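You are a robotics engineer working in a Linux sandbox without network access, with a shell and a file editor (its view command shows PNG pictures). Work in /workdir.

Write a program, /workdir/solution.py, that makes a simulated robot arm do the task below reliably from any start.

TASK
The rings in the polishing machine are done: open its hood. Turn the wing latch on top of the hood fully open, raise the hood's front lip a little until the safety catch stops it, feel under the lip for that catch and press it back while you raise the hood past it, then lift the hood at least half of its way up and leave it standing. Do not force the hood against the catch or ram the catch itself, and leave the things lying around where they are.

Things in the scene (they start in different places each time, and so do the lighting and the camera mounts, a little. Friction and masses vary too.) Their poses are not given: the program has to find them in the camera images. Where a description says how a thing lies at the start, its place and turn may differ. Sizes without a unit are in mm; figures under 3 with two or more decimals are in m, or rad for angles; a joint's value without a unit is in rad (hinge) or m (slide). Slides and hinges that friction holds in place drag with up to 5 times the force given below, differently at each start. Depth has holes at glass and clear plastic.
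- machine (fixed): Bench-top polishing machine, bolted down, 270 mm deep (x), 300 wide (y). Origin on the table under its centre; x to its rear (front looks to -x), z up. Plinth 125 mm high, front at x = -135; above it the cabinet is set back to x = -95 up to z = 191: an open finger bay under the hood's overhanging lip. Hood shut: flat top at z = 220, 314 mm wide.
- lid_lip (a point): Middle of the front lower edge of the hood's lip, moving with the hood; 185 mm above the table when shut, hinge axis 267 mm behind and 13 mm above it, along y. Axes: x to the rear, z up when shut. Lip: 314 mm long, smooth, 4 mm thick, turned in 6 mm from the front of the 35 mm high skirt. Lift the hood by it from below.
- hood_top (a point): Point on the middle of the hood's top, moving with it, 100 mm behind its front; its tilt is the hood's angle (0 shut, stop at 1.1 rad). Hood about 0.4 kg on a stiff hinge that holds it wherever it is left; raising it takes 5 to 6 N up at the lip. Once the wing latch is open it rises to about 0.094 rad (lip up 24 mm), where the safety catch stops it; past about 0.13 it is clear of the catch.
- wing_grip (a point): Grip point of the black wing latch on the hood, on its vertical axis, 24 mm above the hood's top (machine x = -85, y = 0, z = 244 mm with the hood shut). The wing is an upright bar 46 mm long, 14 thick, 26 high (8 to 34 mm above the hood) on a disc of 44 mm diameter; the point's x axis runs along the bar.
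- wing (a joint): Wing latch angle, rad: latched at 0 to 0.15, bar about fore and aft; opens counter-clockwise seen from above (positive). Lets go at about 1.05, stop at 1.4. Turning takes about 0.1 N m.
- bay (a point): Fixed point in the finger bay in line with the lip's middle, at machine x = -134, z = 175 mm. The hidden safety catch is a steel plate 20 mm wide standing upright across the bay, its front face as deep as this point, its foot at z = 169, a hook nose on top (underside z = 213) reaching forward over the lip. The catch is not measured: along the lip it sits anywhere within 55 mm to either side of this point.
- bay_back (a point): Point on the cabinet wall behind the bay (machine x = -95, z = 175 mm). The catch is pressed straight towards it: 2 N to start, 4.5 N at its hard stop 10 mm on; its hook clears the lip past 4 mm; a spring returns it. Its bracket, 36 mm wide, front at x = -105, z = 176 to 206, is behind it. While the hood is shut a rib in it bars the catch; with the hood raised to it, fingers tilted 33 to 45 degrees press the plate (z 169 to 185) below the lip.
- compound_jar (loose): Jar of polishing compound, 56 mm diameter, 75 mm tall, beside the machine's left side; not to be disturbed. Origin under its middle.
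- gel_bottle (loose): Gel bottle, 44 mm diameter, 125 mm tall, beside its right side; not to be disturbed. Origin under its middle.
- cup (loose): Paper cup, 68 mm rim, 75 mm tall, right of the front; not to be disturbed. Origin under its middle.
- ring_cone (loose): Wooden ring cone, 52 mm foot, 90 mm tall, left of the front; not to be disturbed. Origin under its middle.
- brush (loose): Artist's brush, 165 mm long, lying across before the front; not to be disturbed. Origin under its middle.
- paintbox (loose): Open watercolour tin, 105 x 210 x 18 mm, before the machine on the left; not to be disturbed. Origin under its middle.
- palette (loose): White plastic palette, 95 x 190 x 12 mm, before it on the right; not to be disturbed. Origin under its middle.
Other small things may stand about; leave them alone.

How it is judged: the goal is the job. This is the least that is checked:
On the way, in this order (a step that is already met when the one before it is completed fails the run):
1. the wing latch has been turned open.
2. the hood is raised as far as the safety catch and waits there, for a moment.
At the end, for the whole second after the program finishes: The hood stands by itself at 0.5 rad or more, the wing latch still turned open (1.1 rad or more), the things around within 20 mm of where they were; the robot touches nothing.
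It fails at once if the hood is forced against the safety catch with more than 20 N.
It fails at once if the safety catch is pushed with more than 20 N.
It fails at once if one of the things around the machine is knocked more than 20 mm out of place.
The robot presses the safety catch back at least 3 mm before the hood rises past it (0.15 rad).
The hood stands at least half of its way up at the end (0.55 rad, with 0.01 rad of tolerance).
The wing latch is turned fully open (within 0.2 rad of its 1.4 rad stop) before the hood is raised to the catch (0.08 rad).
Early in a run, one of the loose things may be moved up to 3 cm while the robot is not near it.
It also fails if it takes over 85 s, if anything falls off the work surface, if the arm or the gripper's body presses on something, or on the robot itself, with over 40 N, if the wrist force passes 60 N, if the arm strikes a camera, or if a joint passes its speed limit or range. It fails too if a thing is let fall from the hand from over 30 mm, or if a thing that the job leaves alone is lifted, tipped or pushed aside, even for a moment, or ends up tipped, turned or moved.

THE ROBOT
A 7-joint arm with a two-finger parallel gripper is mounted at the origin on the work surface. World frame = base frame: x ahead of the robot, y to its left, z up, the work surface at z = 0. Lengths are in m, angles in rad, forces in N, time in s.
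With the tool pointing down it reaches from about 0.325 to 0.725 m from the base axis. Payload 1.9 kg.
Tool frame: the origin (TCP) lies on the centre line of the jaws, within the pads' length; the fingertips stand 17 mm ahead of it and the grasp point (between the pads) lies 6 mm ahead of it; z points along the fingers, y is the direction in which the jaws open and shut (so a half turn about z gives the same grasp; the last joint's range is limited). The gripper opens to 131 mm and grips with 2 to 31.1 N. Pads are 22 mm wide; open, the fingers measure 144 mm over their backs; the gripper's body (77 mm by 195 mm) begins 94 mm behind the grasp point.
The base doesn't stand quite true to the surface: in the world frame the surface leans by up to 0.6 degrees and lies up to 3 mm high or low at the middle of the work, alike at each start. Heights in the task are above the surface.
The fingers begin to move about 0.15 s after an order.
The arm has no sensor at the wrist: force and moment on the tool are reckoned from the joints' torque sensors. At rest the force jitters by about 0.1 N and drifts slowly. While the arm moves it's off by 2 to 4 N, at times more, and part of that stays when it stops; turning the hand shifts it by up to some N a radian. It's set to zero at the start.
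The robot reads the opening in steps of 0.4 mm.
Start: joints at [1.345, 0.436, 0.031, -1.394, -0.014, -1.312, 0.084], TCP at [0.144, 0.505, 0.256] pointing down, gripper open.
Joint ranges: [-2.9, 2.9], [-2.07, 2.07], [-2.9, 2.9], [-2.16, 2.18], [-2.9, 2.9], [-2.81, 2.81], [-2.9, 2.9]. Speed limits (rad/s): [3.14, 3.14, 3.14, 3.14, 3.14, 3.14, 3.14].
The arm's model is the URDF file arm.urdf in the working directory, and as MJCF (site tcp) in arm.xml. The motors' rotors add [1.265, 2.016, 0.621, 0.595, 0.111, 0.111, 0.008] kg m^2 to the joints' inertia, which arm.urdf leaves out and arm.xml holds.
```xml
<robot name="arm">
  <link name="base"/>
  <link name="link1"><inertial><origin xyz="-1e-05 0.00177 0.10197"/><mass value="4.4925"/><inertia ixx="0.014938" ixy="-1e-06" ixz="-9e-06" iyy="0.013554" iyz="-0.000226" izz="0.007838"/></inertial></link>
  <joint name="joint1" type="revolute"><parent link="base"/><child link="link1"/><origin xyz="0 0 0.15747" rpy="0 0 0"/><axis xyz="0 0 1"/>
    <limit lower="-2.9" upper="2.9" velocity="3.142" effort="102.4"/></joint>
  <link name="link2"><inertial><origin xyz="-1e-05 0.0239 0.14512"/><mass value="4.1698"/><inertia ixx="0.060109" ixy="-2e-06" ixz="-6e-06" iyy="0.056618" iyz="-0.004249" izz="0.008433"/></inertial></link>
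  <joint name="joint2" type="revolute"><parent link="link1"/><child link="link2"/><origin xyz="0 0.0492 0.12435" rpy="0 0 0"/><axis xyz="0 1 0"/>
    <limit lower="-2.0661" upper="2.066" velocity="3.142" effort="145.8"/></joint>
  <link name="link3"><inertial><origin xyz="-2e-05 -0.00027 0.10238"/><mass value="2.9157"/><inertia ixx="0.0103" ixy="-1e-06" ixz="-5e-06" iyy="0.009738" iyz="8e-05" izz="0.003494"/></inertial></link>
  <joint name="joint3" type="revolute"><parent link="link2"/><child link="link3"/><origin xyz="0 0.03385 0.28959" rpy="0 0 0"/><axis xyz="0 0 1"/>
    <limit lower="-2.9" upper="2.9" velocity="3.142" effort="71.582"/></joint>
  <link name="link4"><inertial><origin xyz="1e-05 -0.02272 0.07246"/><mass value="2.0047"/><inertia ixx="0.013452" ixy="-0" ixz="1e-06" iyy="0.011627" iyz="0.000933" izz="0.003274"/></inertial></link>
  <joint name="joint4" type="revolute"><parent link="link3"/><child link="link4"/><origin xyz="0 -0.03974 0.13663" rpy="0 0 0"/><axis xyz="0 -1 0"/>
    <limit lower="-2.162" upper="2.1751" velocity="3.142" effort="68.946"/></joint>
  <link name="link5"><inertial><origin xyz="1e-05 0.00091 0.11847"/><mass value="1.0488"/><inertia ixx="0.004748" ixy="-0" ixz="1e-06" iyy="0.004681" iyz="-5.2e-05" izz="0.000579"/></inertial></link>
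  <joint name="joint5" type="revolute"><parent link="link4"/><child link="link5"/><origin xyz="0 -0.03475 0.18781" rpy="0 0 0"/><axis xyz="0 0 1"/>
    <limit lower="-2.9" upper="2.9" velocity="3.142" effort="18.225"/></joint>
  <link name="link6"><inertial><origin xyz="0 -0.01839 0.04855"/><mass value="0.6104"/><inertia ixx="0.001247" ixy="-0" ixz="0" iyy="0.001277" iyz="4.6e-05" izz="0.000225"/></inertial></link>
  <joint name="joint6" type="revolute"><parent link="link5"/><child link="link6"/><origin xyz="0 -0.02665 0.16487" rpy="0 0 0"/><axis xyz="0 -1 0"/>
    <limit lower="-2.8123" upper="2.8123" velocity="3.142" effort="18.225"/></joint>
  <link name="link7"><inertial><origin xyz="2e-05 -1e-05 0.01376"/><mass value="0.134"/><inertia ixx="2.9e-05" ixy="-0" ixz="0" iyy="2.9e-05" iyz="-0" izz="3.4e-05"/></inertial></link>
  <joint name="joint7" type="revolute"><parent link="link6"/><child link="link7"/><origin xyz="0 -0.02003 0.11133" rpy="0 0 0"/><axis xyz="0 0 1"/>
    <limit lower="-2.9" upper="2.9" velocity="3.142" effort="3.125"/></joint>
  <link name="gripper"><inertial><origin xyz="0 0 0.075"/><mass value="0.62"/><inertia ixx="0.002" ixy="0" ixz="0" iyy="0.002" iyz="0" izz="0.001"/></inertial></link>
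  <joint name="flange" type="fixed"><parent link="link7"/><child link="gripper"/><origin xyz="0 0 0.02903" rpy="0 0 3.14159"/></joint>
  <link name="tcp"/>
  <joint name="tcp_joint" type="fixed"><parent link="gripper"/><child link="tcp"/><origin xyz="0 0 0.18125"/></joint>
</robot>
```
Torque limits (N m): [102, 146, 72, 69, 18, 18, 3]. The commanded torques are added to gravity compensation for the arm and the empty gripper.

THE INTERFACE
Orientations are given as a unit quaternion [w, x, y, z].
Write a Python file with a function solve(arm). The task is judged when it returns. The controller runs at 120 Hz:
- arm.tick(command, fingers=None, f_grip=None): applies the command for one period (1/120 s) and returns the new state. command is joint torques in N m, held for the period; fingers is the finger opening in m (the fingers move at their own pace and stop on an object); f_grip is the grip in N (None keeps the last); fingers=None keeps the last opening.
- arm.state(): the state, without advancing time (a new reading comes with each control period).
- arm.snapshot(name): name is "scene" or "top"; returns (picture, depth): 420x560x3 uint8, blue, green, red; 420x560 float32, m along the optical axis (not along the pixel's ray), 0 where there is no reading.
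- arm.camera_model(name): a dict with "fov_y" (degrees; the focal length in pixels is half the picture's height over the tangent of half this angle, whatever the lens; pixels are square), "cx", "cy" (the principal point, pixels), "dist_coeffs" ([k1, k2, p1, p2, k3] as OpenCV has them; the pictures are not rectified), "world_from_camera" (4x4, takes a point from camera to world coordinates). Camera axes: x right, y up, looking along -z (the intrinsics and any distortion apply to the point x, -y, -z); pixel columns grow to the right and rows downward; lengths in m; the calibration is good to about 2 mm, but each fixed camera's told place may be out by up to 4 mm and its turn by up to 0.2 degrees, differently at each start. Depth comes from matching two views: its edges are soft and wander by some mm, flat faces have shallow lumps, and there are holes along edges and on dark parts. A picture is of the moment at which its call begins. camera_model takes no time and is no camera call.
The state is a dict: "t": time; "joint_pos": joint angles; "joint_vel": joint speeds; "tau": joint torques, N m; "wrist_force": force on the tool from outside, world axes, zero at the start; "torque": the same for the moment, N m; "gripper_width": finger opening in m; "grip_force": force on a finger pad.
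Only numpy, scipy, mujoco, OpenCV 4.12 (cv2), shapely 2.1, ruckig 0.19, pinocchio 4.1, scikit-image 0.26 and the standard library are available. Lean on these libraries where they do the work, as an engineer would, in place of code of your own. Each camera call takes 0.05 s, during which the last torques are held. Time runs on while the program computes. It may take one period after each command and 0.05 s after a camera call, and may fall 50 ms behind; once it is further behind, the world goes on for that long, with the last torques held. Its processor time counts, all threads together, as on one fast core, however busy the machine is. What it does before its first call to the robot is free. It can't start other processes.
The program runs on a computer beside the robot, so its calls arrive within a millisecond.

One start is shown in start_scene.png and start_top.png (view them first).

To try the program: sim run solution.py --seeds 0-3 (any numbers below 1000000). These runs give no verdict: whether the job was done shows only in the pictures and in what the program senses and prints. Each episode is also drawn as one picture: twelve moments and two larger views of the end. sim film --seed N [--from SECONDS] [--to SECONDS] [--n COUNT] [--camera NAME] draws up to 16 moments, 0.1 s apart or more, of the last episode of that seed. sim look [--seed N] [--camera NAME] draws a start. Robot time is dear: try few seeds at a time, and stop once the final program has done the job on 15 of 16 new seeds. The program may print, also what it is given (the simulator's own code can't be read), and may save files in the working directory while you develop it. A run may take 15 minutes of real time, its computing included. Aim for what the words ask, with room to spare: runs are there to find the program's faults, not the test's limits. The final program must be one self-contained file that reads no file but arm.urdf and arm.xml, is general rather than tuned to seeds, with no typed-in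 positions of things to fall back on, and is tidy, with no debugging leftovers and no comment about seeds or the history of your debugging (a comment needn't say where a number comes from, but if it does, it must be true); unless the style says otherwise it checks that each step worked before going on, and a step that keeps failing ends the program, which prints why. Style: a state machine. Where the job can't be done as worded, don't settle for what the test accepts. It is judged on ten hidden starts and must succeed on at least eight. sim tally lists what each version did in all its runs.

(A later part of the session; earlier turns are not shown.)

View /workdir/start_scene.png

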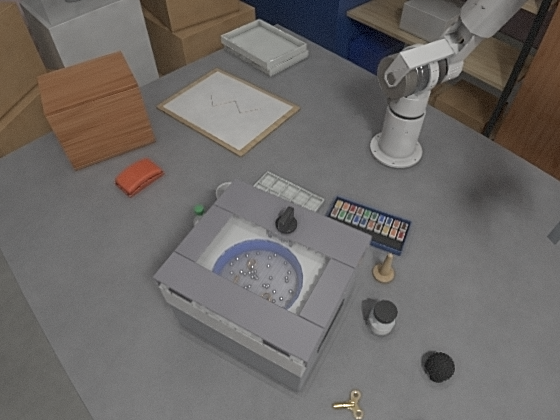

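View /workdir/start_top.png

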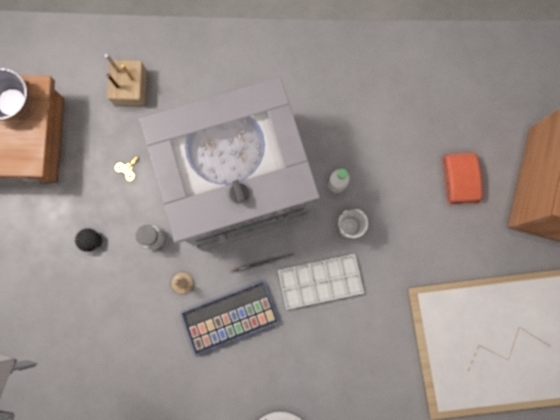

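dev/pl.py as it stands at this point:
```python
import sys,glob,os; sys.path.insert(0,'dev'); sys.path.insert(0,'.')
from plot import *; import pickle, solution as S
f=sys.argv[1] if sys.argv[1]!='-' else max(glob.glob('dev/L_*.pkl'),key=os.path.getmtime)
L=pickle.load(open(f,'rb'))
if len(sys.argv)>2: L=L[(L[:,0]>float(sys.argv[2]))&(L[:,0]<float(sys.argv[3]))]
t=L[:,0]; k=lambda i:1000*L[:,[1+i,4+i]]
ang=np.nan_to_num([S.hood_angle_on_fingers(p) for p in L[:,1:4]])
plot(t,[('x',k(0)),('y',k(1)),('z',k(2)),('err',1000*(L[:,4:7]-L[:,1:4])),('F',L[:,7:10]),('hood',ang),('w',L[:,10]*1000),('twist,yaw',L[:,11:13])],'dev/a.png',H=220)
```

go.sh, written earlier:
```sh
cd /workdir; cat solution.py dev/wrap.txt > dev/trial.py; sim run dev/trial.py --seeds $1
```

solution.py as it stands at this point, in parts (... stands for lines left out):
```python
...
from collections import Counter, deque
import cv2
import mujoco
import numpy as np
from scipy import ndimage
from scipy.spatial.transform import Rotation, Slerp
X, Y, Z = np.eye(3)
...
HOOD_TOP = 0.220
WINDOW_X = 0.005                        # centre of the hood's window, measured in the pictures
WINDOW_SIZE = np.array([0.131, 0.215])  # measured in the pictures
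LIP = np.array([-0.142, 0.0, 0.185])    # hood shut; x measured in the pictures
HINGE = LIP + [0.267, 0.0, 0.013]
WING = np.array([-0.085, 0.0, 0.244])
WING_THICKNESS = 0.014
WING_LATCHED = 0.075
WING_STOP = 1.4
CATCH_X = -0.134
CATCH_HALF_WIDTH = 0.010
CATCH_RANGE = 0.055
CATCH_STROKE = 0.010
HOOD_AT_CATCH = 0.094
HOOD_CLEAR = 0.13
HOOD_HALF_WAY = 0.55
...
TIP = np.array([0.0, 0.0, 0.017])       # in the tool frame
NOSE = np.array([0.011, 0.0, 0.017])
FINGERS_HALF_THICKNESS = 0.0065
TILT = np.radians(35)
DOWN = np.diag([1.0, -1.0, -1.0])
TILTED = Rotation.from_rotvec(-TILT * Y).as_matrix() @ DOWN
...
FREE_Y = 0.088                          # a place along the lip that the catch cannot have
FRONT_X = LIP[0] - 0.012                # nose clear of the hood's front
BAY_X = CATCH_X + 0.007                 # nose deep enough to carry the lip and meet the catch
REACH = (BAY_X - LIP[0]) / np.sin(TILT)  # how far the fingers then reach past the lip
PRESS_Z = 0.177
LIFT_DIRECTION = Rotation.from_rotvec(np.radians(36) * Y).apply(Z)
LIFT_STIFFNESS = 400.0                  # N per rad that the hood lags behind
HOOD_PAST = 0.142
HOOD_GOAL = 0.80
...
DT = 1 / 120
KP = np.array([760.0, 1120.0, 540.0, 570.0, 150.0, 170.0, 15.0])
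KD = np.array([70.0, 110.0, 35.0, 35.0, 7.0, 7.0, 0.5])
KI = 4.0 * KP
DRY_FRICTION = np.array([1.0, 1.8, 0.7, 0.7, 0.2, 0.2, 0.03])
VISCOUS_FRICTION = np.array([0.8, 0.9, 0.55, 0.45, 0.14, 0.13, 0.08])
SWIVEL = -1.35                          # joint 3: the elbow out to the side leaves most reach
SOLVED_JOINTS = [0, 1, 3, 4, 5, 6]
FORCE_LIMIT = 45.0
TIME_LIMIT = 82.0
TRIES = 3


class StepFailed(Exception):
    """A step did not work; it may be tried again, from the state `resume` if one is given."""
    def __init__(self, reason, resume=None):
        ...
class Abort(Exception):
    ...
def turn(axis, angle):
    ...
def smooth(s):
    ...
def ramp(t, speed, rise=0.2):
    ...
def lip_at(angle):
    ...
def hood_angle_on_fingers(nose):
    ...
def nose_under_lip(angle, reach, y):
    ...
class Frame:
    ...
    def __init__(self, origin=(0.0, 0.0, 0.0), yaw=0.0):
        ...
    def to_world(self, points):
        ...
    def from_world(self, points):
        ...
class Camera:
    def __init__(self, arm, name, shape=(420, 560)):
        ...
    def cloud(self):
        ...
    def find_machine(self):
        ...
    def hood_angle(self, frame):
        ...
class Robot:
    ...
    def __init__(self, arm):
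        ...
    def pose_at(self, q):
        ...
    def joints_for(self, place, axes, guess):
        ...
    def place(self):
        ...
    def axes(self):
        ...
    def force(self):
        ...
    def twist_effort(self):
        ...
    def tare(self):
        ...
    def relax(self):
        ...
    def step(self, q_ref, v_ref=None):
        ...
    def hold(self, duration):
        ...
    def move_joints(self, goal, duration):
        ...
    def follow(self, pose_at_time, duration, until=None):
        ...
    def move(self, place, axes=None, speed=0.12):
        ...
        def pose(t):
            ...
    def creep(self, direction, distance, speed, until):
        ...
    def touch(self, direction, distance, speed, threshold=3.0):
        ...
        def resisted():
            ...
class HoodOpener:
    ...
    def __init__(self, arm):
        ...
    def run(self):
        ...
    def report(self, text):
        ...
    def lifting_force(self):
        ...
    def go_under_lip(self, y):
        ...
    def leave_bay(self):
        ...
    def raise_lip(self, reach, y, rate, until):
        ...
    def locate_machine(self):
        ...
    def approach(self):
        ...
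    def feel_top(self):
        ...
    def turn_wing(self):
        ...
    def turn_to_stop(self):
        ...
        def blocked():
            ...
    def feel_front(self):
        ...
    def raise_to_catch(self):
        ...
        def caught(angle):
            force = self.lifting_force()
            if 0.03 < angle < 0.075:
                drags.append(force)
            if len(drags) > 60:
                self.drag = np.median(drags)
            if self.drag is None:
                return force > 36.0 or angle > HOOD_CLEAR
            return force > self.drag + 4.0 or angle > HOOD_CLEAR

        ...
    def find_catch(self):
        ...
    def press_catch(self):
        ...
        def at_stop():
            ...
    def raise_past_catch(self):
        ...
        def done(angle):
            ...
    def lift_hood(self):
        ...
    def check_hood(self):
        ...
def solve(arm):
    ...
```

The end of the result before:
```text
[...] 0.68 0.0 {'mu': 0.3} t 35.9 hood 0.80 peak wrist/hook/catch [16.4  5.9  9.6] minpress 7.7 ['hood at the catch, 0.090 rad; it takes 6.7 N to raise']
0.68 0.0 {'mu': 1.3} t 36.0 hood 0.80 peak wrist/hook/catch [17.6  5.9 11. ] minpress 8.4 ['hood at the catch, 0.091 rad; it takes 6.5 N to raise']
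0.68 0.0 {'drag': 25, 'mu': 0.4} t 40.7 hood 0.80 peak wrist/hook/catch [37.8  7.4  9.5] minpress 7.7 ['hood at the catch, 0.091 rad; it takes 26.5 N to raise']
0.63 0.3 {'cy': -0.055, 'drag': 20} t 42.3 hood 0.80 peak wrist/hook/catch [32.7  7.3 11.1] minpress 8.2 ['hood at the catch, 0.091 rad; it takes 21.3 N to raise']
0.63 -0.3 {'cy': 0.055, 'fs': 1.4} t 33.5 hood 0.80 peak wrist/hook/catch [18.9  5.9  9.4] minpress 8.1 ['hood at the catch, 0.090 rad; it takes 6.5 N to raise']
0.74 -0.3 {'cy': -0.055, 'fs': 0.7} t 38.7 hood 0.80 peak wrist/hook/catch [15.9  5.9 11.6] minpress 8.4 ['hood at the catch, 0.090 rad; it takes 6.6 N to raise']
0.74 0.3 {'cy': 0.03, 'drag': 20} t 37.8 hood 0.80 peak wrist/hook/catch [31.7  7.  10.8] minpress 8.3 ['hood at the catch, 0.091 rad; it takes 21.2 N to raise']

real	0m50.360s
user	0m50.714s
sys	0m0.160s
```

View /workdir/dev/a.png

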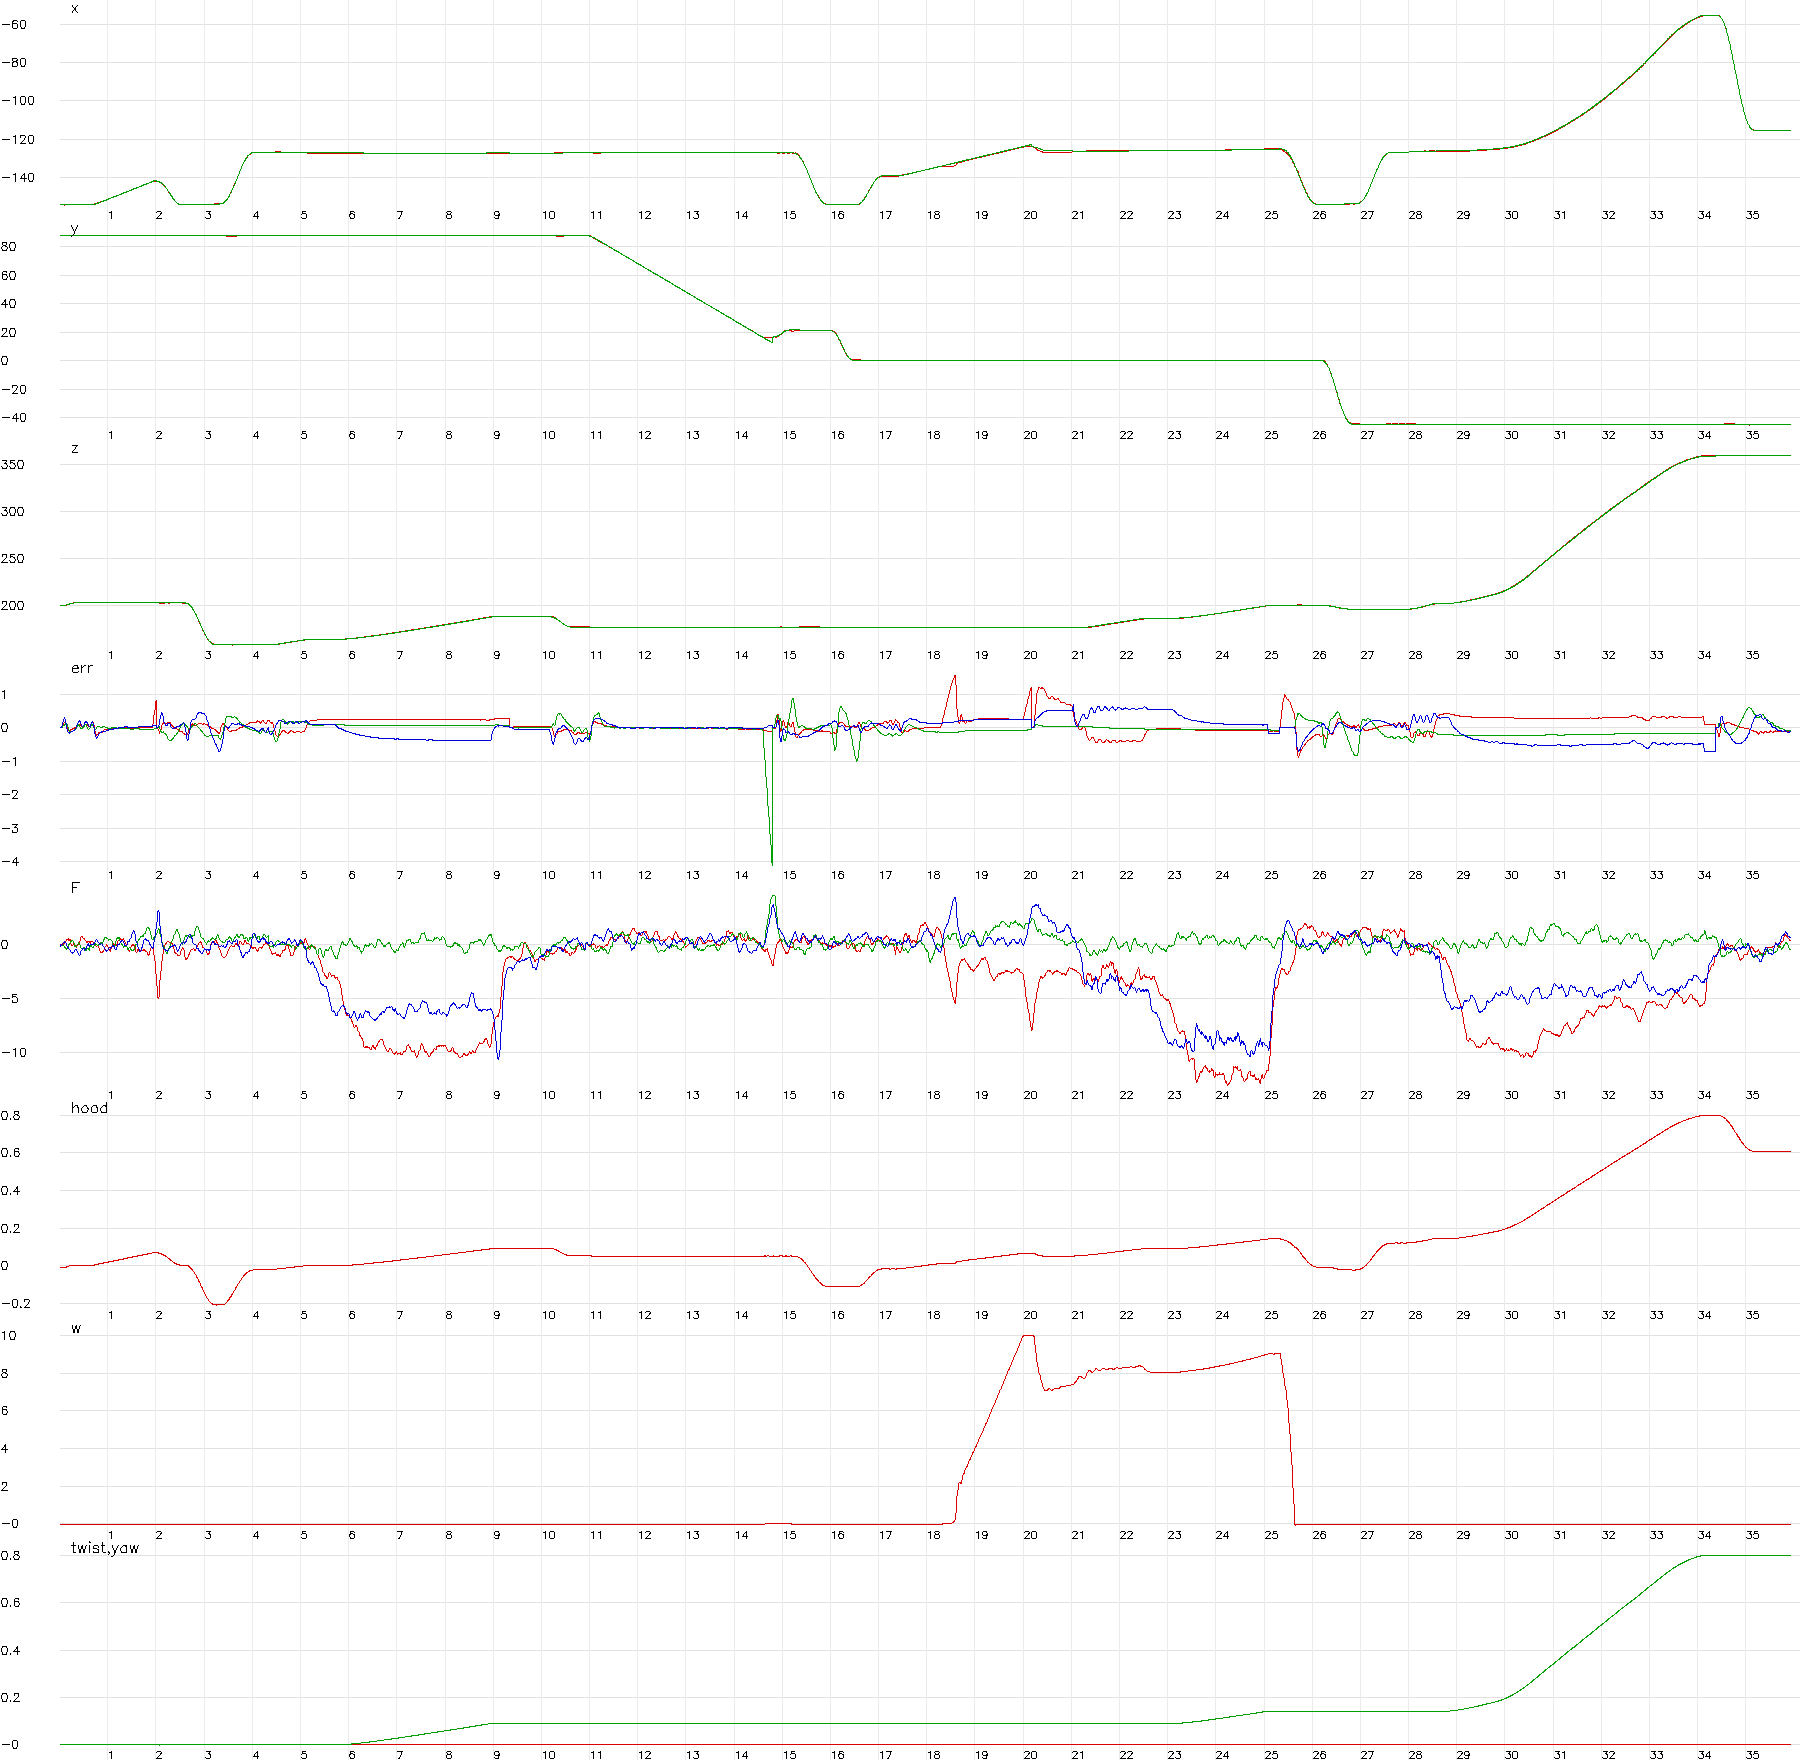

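```bash
cd /workdir; python3 - <<'E'
exec(open('/workdir/dev/ed.py').read())
rep('''            if self.drag is None:
                return force > 36.0 or angle > HOOD_CLEAR
            return force > self.drag + 4.0 or angle > HOOD_CLEAR
''','''            margin = 4.0 if angle > HOOD_AT_CATCH - 0.01 else 9.0
            return force > (36.0 if self.drag is None else self.drag + margin) or angle > HOOD_CLEAR
''')
rep('FORCE_LIMIT = 45.0','FORCE_LIMIT = 50.0')
save()
E
bash dev/go.sh 1-3; python3 dev/pl.py - 14 60 2>/dev/null
```

View /workdir/dev/a.png

```text
seed 1: ran (52.91 s, 0.06 s of it while the program computed)
  peaks (forces smoothed over 0.04 s; joint_speed as a share of its limit): {'wrist_N': 13.38, 'joint_speed': 0.38}
  printed:
      0.1 s  machine at [0.619  0.1875 0.0011], yaw 0.589
      6.0 s  hood's top felt +1.2 mm from where it was seen
     13.1 s  wing turned to its stop at 1.44 rad
     18.1 s  hood's front felt -0.5 mm from where it was seen
     25.5 s  hood at the catch, 0.091 rad; it takes 5.5 N to raise
     31.9 s  catch felt at y = -12.6 mm
     36.2 s  catch pressed 10.6 mm
     41.9 s  hood past the catch, 0.142 rad
     51.6 s  done: the hood is seen standing at 0.79 rad
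    /workdir/dev/L_8002943326.pkl
seed 2: ran (51.17 s)
  peaks (forces smoothed over 0.04 s; joint_speed as a share of its limit): {'wrist_N': 12.71, 'joint_speed': 0.41}
  printed:
      0.0 s  machine at [0.7189 0.0765 0.0022], yaw 0.047
      6.1 s  hood's top felt +0.7 mm from where it was seen
     13.0 s  wing turned to its stop at 1.40 rad
     17.9 s  hood's front felt +0.0 mm from where it was seen
     25.6 s  hood at the catch, 0.092 rad; it takes 6.2 N to raise
     30.2 s  catch felt at y = +24.5 mm
     34.4 s  catch pressed 10.2 mm
     40.2 s  hood past the catch, 0.142 rad
     49.9 s  done: the hood is seen standing at 0.78 rad
    /workdir/dev/L_7998764775.pkl
seed 3: ran (52.81 s, 0.05 s of it while the program computed)
  peaks (forces smoothed over 0.04 s; joint_speed as a share of its limit): {'wrist_N': 14.06, 'joint_speed': 0.4}
  printed:
      0.1 s  machine at [0.6433 0.0472 0.0011], yaw 0.300
      6.1 s  hood's top felt +1.5 mm from where it was seen
     13.2 s  wing turned to its stop at 1.43 rad
     18.1 s  hood's front felt -0.2 mm from where it was seen
     25.6 s  hood at the catch, 0.091 rad; it takes 6.4 N to raise
     31.8 s  catch felt at y = -6.6 mm
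     36.0 s  catch pressed 10.4 mm
     41.8 s  hood past the catch, 0.142 rad
     51.5 s  done: the hood is seen standing at 0.80 rad
    /workdir/dev/L_8001862041.pkl
seed 1 drawn, picture: /workdir/pics/film_11_1.png
seed 2 drawn, picture: /workdir/pics/film_11_2.png
seed 3 drawn, picture: /workdir/pics/film_11_3.png
3 run
```

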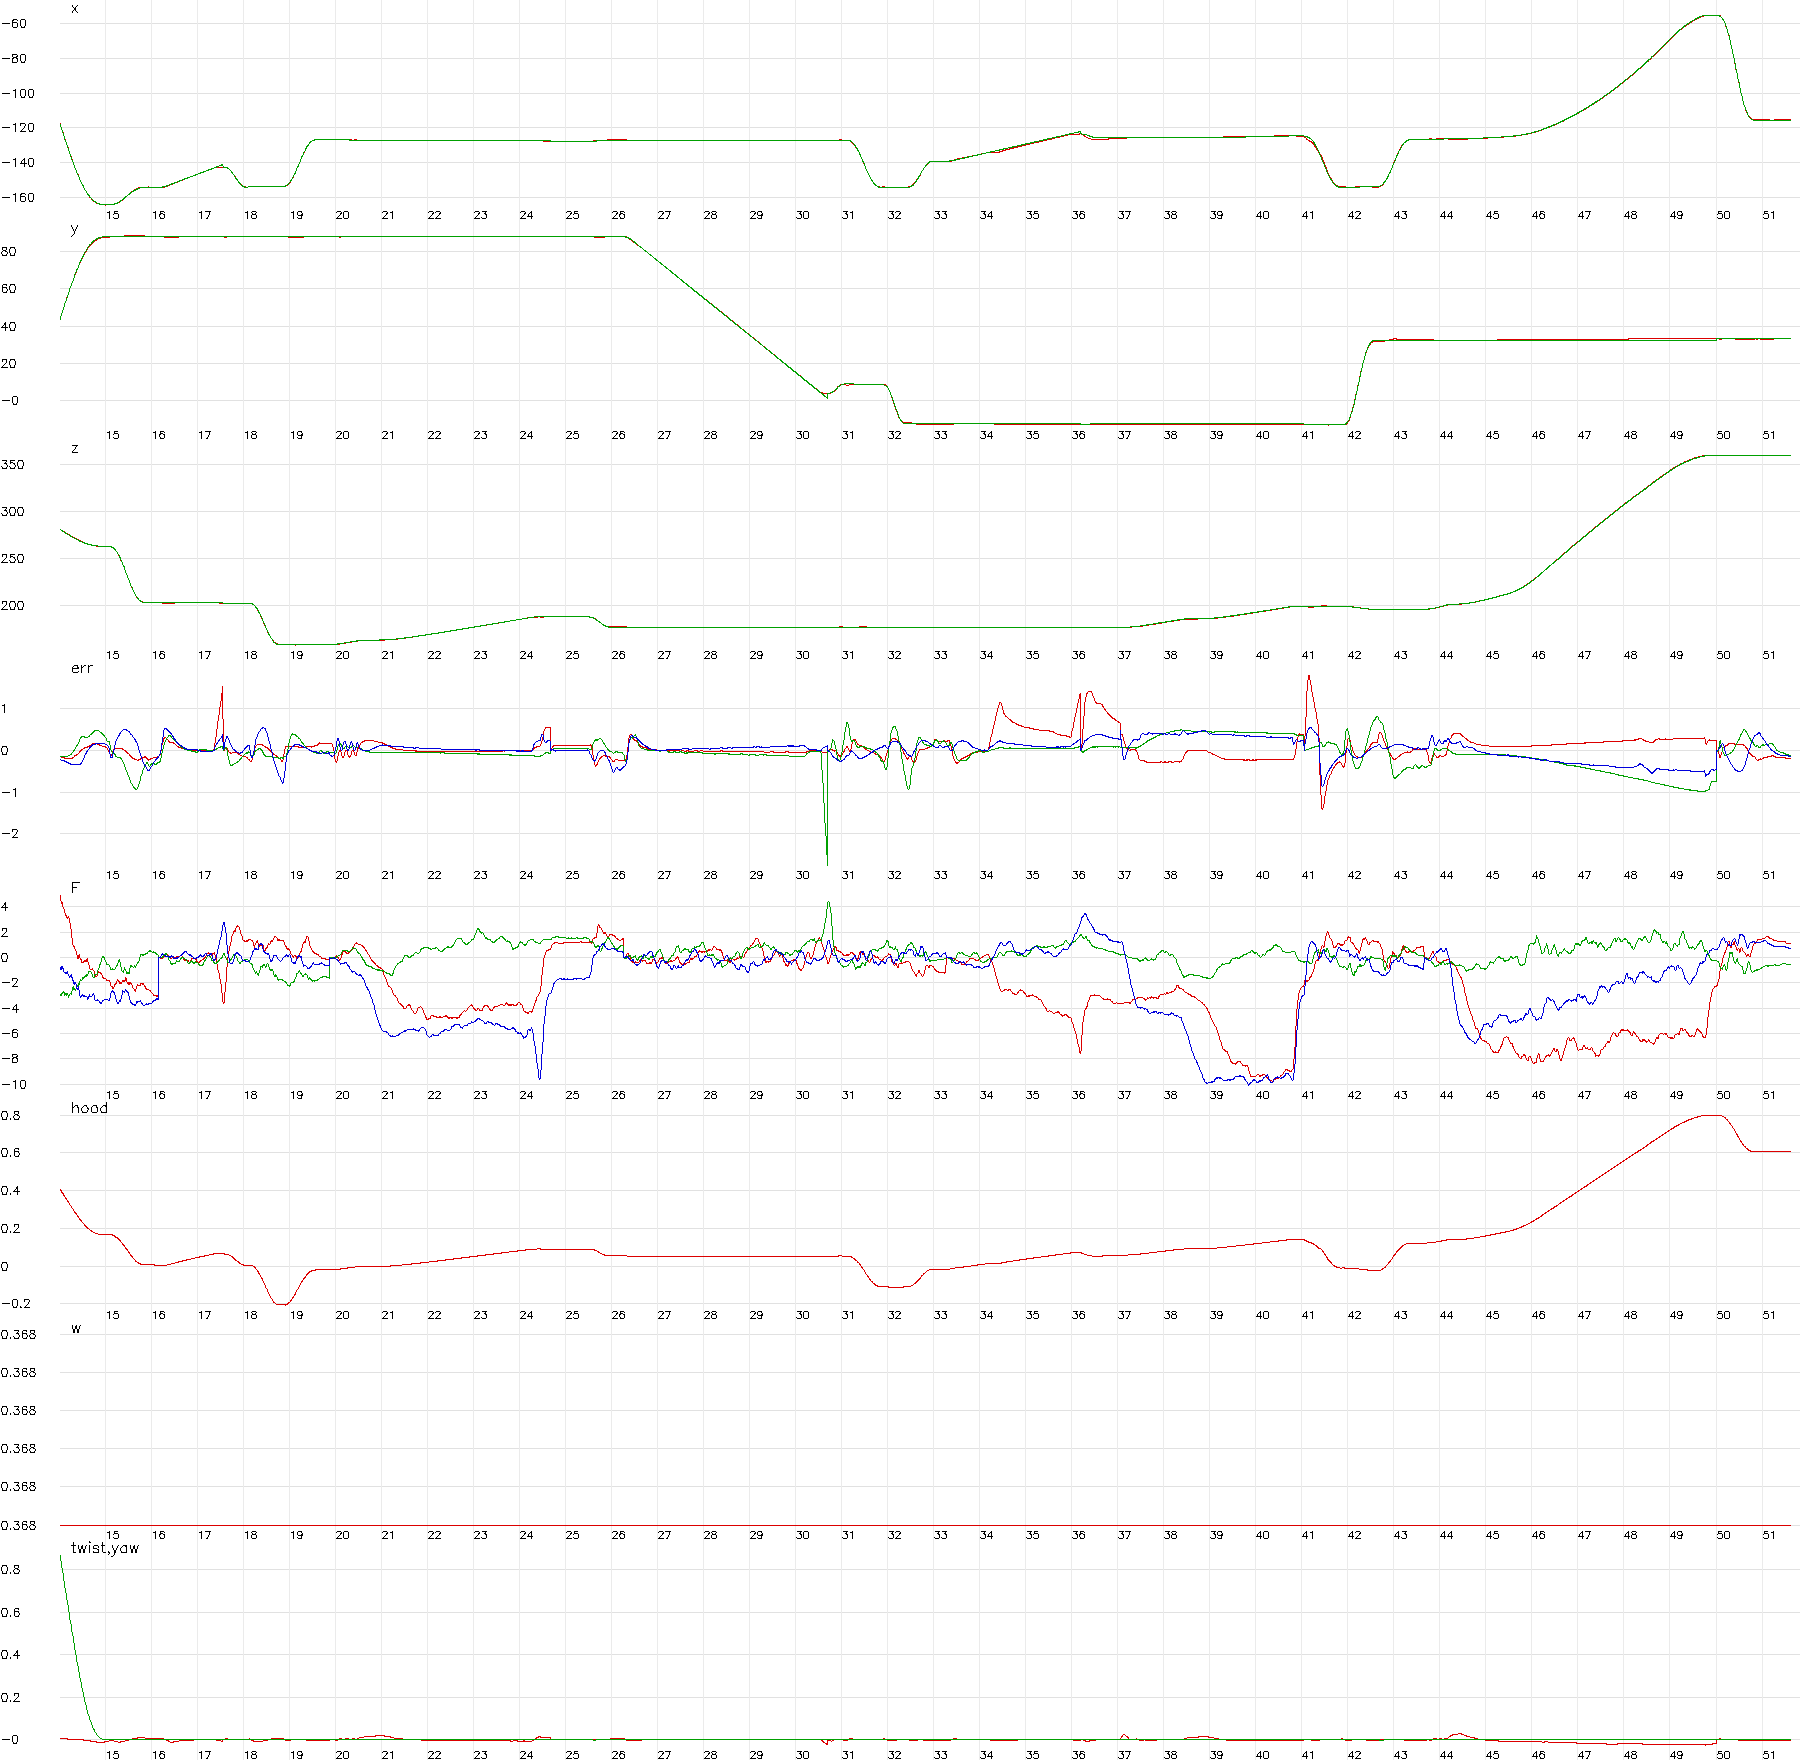

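View /workdir/pics/film_11_1.png

```bash
cd /workdir; sed -n 1,75p solution.py; sed -n '/^class HoodOpener/,$p' solution.py
```

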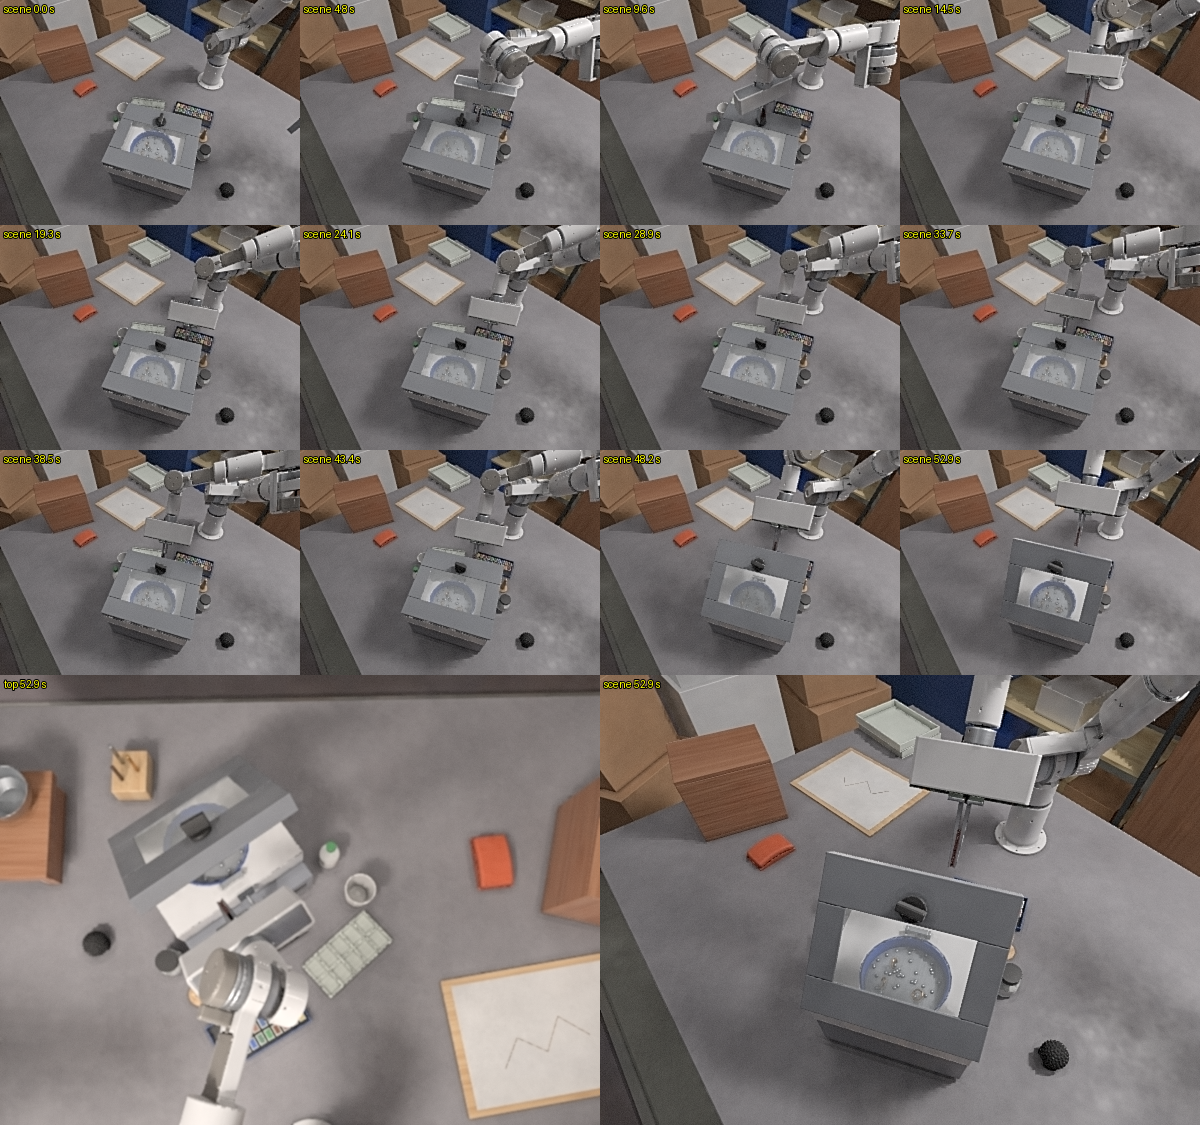

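```text
"""Open the hood of the polishing machine.

A state machine: find the machine in the depth pictures, refine its place by touch, turn the
wing latch, raise the lip to the safety catch, feel for the catch, press it while raising the
hood past it, lift the hood, and step back.

Poses are in the machine's frame (x to its rear, z up) unless they say otherwise. In the bay
the shut fingers lean towards the machine: the leading edge of their tips (the "nose") presses
the catch while their sloping upper side carries the lip.
"""
from collections import Counter, deque

import cv2
import mujoco
import numpy as np
from scipy import ndimage
from scipy.spatial.transform import Rotation, Slerp

X, Y, Z = np.eye(3)

# Machine
HOOD_TOP = 0.220
WINDOW_X = 0.005                        # centre of the hood's window, measured in the pictures
WINDOW_SIZE = np.array([0.131, 0.215])  # measured in the pictures
LIP = np.array([-0.142, 0.0, 0.185])    # hood shut; x measured in the pictures
HINGE = LIP + [0.267, 0.0, 0.013]
WING = np.array([-0.085, 0.0, 0.244])
WING_THICKNESS = 0.014
WING_LATCHED = 0.075
WING_STOP = 1.4
CATCH_X = -0.134
CATCH_HALF_WIDTH = 0.010
CATCH_RANGE = 0.055
CATCH_STROKE = 0.010
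HOOD_AT_CATCH = 0.094
HOOD_CLEAR = 0.13
HOOD_HALF_WAY = 0.55

# Hand
TIP = np.array([0.0, 0.0, 0.017])       # in the tool frame
NOSE = np.array([0.011, 0.0, 0.017])
FINGERS_HALF_THICKNESS = 0.0065
TILT = np.radians(35)
DOWN = np.diag([1.0, -1.0, -1.0])
TILTED = Rotation.from_rotvec(-TILT * Y).as_matrix() @ DOWN

# Plan
FREE_Y = 0.088                          # a place along the lip that the catch cannot have
FRONT_X = LIP[0] - 0.012                # nose clear of the hood's front
BAY_X = CATCH_X + 0.007                 # nose deep enough to carry the lip and meet the catch
REACH = (BAY_X - LIP[0]) / np.sin(TILT)  # how far the fingers then reach past the lip
PRESS_Z = 0.177
LIFT_DIRECTION = Rotation.from_rotvec(np.radians(36) * Y).apply(Z)
LIFT_STIFFNESS = 400.0                  # N per rad that the hood lags behind
HOOD_PAST = 0.142
HOOD_GOAL = 0.80

# Arm. The joints are elastic, and position gains must stay well below their stiffness.
DT = 1 / 120
KP = np.array([760.0, 1120.0, 540.0, 570.0, 150.0, 170.0, 15.0])
KD = np.array([70.0, 110.0, 35.0, 35.0, 7.0, 7.0, 0.5])
KI = 4.0 * KP
DRY_FRICTION = np.array([1.0, 1.8, 0.7, 0.7, 0.2, 0.2, 0.03])
VISCOUS_FRICTION = np.array([0.8, 0.9, 0.55, 0.45, 0.14, 0.13, 0.08])
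SWIVEL = -1.35                          # joint 3: the elbow out to the side leaves most reach
SOLVED_JOINTS = [0, 1, 3, 4, 5, 6]
FORCE_LIMIT = 50.0
TIME_LIMIT = 82.0
TRIES = 3


class StepFailed(Exception):
    """A step did not work; it may be tried again, from the state `resume` if one is given."""

    def __init__(self, reason, resume=None):
class HoodOpener:
    """Each state does one step, checks it, and returns the next state."""

    def __init__(self, arm):
        self.top_camera = Camera(arm, "top")
        self.scene_camera = Camera(arm, "scene")
        self.robot = Robot(arm)
        self.wing = WING_LATCHED            # wing's angle as last felt
        self.drag = None                    # force that raises the hood
        self.search_y = FREE_Y              # where the search for the catch begins
        self.catch_y = None
        self.press_x = None
        self.hood = 0.0                     # hood's angle as last felt

    def run(self):
        failures = Counter()
        state = self.locate_machine
        while state:
            try:
                state = state()
            except StepFailed as failure:
                name = state.__name__
                failures[name] += 1
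                self.report(f"{name} failed: {failure}")
                if failures[name] >= TRIES:
                    raise Abort(f"{name} failed {TRIES} times: {failure}") from None
                state = failure.resume or state

    def report(self, text):
        print(f"{self.robot.state['t']:5.1f} s  {text}")

    def lifting_force(self):
        """Force of the hand on the lip, along the lip's way."""
        return -self.robot.force @ turn(Y, hood_angle_on_fingers(self.robot.place)) @ Z

    def go_under_lip(self, y):
        """Bring the fingers in from the front to just below the lip."""
        angle = self.hood - 0.02
        place = nose_under_lip(angle, REACH, y)
        self.robot.move(place + (FRONT_X - BAY_X) * X, TILTED)
        self.robot.move(place, speed=0.06)
        self.robot.tare()

    def leave_bay(self):
        """Draw the nose straight out to the front."""
        place = self.robot.place
        self.robot.move(np.array([FRONT_X, place[1], place[2]]), TILTED, speed=0.06)

    def raise_lip(self, reach, y, rate, until):
        """Carry the lip along its arc at `rate` (rad/s) until `until(angle)` holds.

        The lip sticks on the sloping fingers, so a position servo would wedge them against
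        the hinge. Instead the servo only keeps the hand on the arc, wherever the hood is, and
        the lifting is done by a force of fixed direction that grows as the hood lags.
        """
        robot = self.robot
        wanted = guided = hood_angle_on_fingers(robot.pose_at(robot.q_ref)[0])
        now_rate = 0.0
        robot.soft = True
        while not until(angle := hood_angle_on_fingers(robot.place)):
            now_rate += np.clip(rate(angle) - now_rate, -0.15 * DT, 0.15 * DT)
            wanted += now_rate * DT
            guided += (now_rate + (angle - guided) / 0.06) * DT
            robot.push = LIFT_STIFFNESS * (wanted - guided) * LIFT_DIRECTION
            here = robot.joints_for(nose_under_lip(guided, reach, y), TILTED, robot.q_ref)
            ahead = robot.joints_for(nose_under_lip(guided + 0.01, reach, y), TILTED, here)
            robot.step(here, (ahead - here) / 0.01 * now_rate)
        self.hood = angle
        for share in np.linspace(0.85, 0.0, 30):
            robot.push = robot.push * share
            robot.hold(DT)
        robot.soft = False
        robot.relax()

    # States

    def locate_machine(self):
        views = [camera.find_machine() for camera in (self.top_camera, self.scene_camera)]
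        views = np.array([view for view in views if view is not None])
        if not len(views):
            raise StepFailed("no camera finds the hood")
        if np.ptp(views[:, :3], axis=0).max() > 0.02:
            raise StepFailed("the cameras disagree on the machine's place")
        yaw = np.angle(np.exp(1j * views[:, 3]).sum())
        self.robot.frame = Frame(views[:, :3].mean(axis=0), yaw)
        self.report(f"machine at {self.robot.frame.origin.round(4)}, yaw {yaw:.3f}")
        return self.approach

    def approach(self):
        robot = self.robot
        robot.state = robot.arm.state()
        robot.relax()
        robot.fingers, robot.grip = 0.0, 30.0
        robot.move(robot.place + 0.08 * Z, speed=0.2)
        bearing = np.arctan2(robot.frame.origin[1], robot.frame.origin[0])
        guess = np.array([bearing + 1.0, 1.0, SWIVEL, -1.4, 1.0, -1.6, 0.0])
        above = np.array([-0.11, 0.06, HOOD_TOP + 0.08])
        robot.move_joints(robot.joints_for(above, DOWN, guess), 2.2)
        if np.linalg.norm(robot.place - above) > 0.01:
            raise Abort("the hand did not arrive above the hood")
        return self.feel_top

    def feel_top(self):
        """Correct the machine's height by touching the hood beside the wing."""
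        robot = self.robot
        start = np.array([-0.11, 0.06, HOOD_TOP + 0.011])
        robot.move(start, DOWN)
        contact = robot.touch(-Z, 0.022, 0.012)
        robot.move(start + 0.04 * Z, DOWN)
        if contact is None or abs(contact[2] - HOOD_TOP) > 0.008:
            raise StepFailed("the hood's top is not where it was seen")
        robot.frame.origin += (contact[2] - HOOD_TOP) * Z
        self.report(f"hood's top felt {1000 * (contact[2] - HOOD_TOP):+.1f} mm from where it was seen")
        return self.turn_wing

    def turn_wing(self):
        robot = self.robot
        grasp = np.array([*WING[:2], HOOD_TOP + 0.014])
        above = grasp + 0.04 * Z
        robot.fingers = 0.045
        robot.move(above, turn(Z, self.wing) @ DOWN)
        robot.move(grasp, speed=0.08)
        robot.soft, robot.fingers = True, 0.0
        robot.hold(0.8)
        gripped = abs(robot.state["gripper_width"] - WING_THICKNESS) < 0.003
        stopped = gripped and self.turn_to_stop()
        robot.relax()
        robot.hold(0.2)
        width = robot.state["gripper_width"]
        self.wing = np.arctan2(robot.axes[1, 0], robot.axes[0, 0])
        robot.fingers = 0.045
        robot.hold(0.5)
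        robot.soft = False
        robot.move(above + 0.02 * Z)
        if not gripped or abs(width - WING_THICKNESS) > 0.003:
            raise StepFailed(f"the wing is not square between the pads (opening {1000 * width:.1f} mm)")
        if not stopped or self.wing < WING_STOP - 0.1:
            raise StepFailed(f"the wing's stop was not felt (turned to {self.wing:.2f} rad)")
        self.report(f"wing turned to its stop at {self.wing:.2f} rad")
        return self.feel_front

    def turn_to_stop(self):
        """Turn the gripped wing most of the way, then slowly until the effort rises."""
        robot = self.robot
        centre = robot.place
        centre[2] = robot.pose_at(robot.q_ref)[0][2]
        robot.relax()
        near_stop = WING_STOP - 0.2
        start = min(self.wing, near_stop)
        robot.follow(lambda t: (centre, turn(Z, start + (near_stop - start) * smooth(t / 1.8)) @ DOWN), 1.8)
        centre[:2] = robot.place[:2]
        efforts = []

        def blocked():
            efforts.append(robot.twist_effort)
            return len(efforts) > 40 and efforts[-1] > np.mean(efforts[20:40]) + 0.25

        return robot.follow(lambda t: (centre, turn(Z, near_stop + ramp(t, 0.25)) @ DOWN), 1.8, blocked)

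    def feel_front(self):
        """Correct the machine's depth by touching the hood's skirt."""
        robot = self.robot
        robot.fingers, robot.point = 0.0, NOSE
        start = np.array([FRONT_X, FREE_Y, LIP[2] + 0.018])
        if robot.place[2] > HOOD_TOP:
            robot.move(start + [-0.01, 0.0, 0.06], TILTED)
        robot.move(start, TILTED)
        contact = robot.touch(X, 0.022, 0.010)
        self.leave_bay()
        if contact is None or abs(contact[0] - LIP[0]) > 0.009:
            raise StepFailed("the hood's front is not where it was seen")
        robot.frame.origin = robot.frame.to_world((contact[0] - LIP[0]) * X)
        self.report(f"hood's front felt {1000 * (contact[0] - LIP[0]):+.1f} mm from where it was seen")
        return self.raise_to_catch

    def raise_to_catch(self):
        """Raise the lip, beside the catch, until the force rises above the hinge's drag."""
        robot = self.robot
        self.go_under_lip(FREE_Y)
        drags = []

        def caught(angle):
            force = self.lifting_force()
            if 0.03 < angle < 0.075:
                drags.append(force)
            if len(drags) > 60:
                self.drag = np.median(drags)
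            margin = 4.0 if angle > HOOD_AT_CATCH - 0.01 else 9.0
            return force > (36.0 if self.drag is None else self.drag + margin) or angle > HOOD_CLEAR

        self.raise_lip(REACH, FREE_Y, lambda angle: 0.03, caught)
        robot.hold(0.8)
        if self.drag is None or abs(self.hood - HOOD_AT_CATCH) > 0.012:
            self.leave_bay()
            raise StepFailed(f"the hood came to {self.hood:.3f} rad, which is not the catch")
        self.report(f"hood at the catch, {self.hood:.3f} rad; it takes {self.drag:.1f} N to raise")
        return self.find_catch

    def find_catch(self):
        """Sweep the nose along the bay until it meets the side of the catch."""
        robot = self.robot
        start = np.array([BAY_X, self.search_y, PRESS_Z])
        if robot.place[0] < LIP[0]:
            robot.move(np.array([FRONT_X, *start[1:]]), TILTED)
        robot.move(start, TILTED, speed=0.06)
        contact = robot.touch(-Y, self.search_y + CATCH_RANGE, 0.02, threshold=3.5)
        if contact is None:
            self.search_y = FREE_Y
            self.leave_bay()
            raise StepFailed("nothing was felt along the bay")
        self.search_y = contact[1] + 0.005
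        self.catch_y = contact[1] - FINGERS_HALF_THICKNESS - CATCH_HALF_WIDTH
        robot.move(np.array([BAY_X, self.search_y, PRESS_Z]), TILTED)
        self.leave_bay()
        self.report(f"catch felt at y = {1000 * self.catch_y:+.1f} mm")
        return self.press_catch

    def press_catch(self):
        """Press the catch gently to its stop, then ease off a little."""
        robot = self.robot
        robot.move(np.array([FRONT_X, self.catch_y, PRESS_Z]), TILTED)
        robot.move(np.array([CATCH_X - 0.005, self.catch_y, PRESS_Z]), speed=0.06)
        robot.tare()

        def at_stop():
            deep = robot.place[0] - CATCH_X > CATCH_STROKE - 0.003
            return -robot.force[0] > (7.5 if deep else 11.0)

        stopped = robot.creep(X, CATCH_STROKE + 0.012, 0.006, at_stop)
        depth = robot.place[0] - CATCH_X
        if not stopped:
            self.leave_bay()
            raise StepFailed("the catch is not where it was felt", self.find_catch)
        if depth < CATCH_STROKE - 0.003:
            self.leave_bay()
            raise StepFailed(f"the catch gave only {1000 * depth:.1f} mm")
        self.report(f"catch pressed {1000 * depth:.1f} mm")
        self.press_x = robot.place[0] - 0.002
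        robot.move(np.array([self.press_x, self.catch_y, PRESS_Z]), TILTED)
        robot.hold(0.5)
        return self.raise_past_catch

    def raise_past_catch(self):
        """Slide up the pressed catch, so that the fingers take the lip past its hook."""
        robot = self.robot
        reach = (self.press_x - lip_at(HOOD_AT_CATCH)[0]) / np.sin(TILT)

        def done(angle):
            slipped = robot.place[0] < self.press_x - 0.003
            return angle > HOOD_PAST or slipped or self.lifting_force() > self.drag + 12.0

        self.raise_lip(reach, self.catch_y, lambda angle: 0.03, done)
        self.leave_bay()
        if self.hood < HOOD_CLEAR:
            raise StepFailed(f"the hood only came to {self.hood:.3f} rad", self.press_catch)
        self.report(f"hood past the catch, {self.hood:.3f} rad")
        return self.lift_hood

    def lift_hood(self):
        """Lift the hood by its lip, to one side of the catch, and step back."""
        robot = self.robot
        y = self.catch_y - np.copysign(0.045, self.catch_y)
        self.go_under_lip(y)
        self.raise_lip(REACH, y,
                       lambda angle: 0.16 if 0.18 < angle < HOOD_GOAL - 0.08 else 0.05,
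                       lambda angle: angle > HOOD_GOAL or self.lifting_force() > self.drag + 12.0)
        robot.move(robot.place - 0.06 * X)
        if self.hood < HOOD_HALF_WAY + 0.1:
            raise StepFailed(f"the hood was held at {self.hood:.3f} rad")
        return self.check_hood

    def check_hood(self):
        robot = self.robot
        robot.hold(0.5)
        angle = self.scene_camera.hood_angle(robot.frame)
        robot.hold(0.2)
        if angle is None:
            raise StepFailed("the camera does not find the hood")
        if angle < HOOD_HALF_WAY + 0.05:
            self.hood = angle
            raise StepFailed(f"the hood is seen at only {angle:.2f} rad", self.lift_hood)
        self.report(f"done: the hood is seen standing at {angle:.2f} rad")
        return None


def solve(arm):
    opener = HoodOpener(arm)
    try:
        opener.run()
    except Abort as reason:
        print(f"stopped: {reason}")
```

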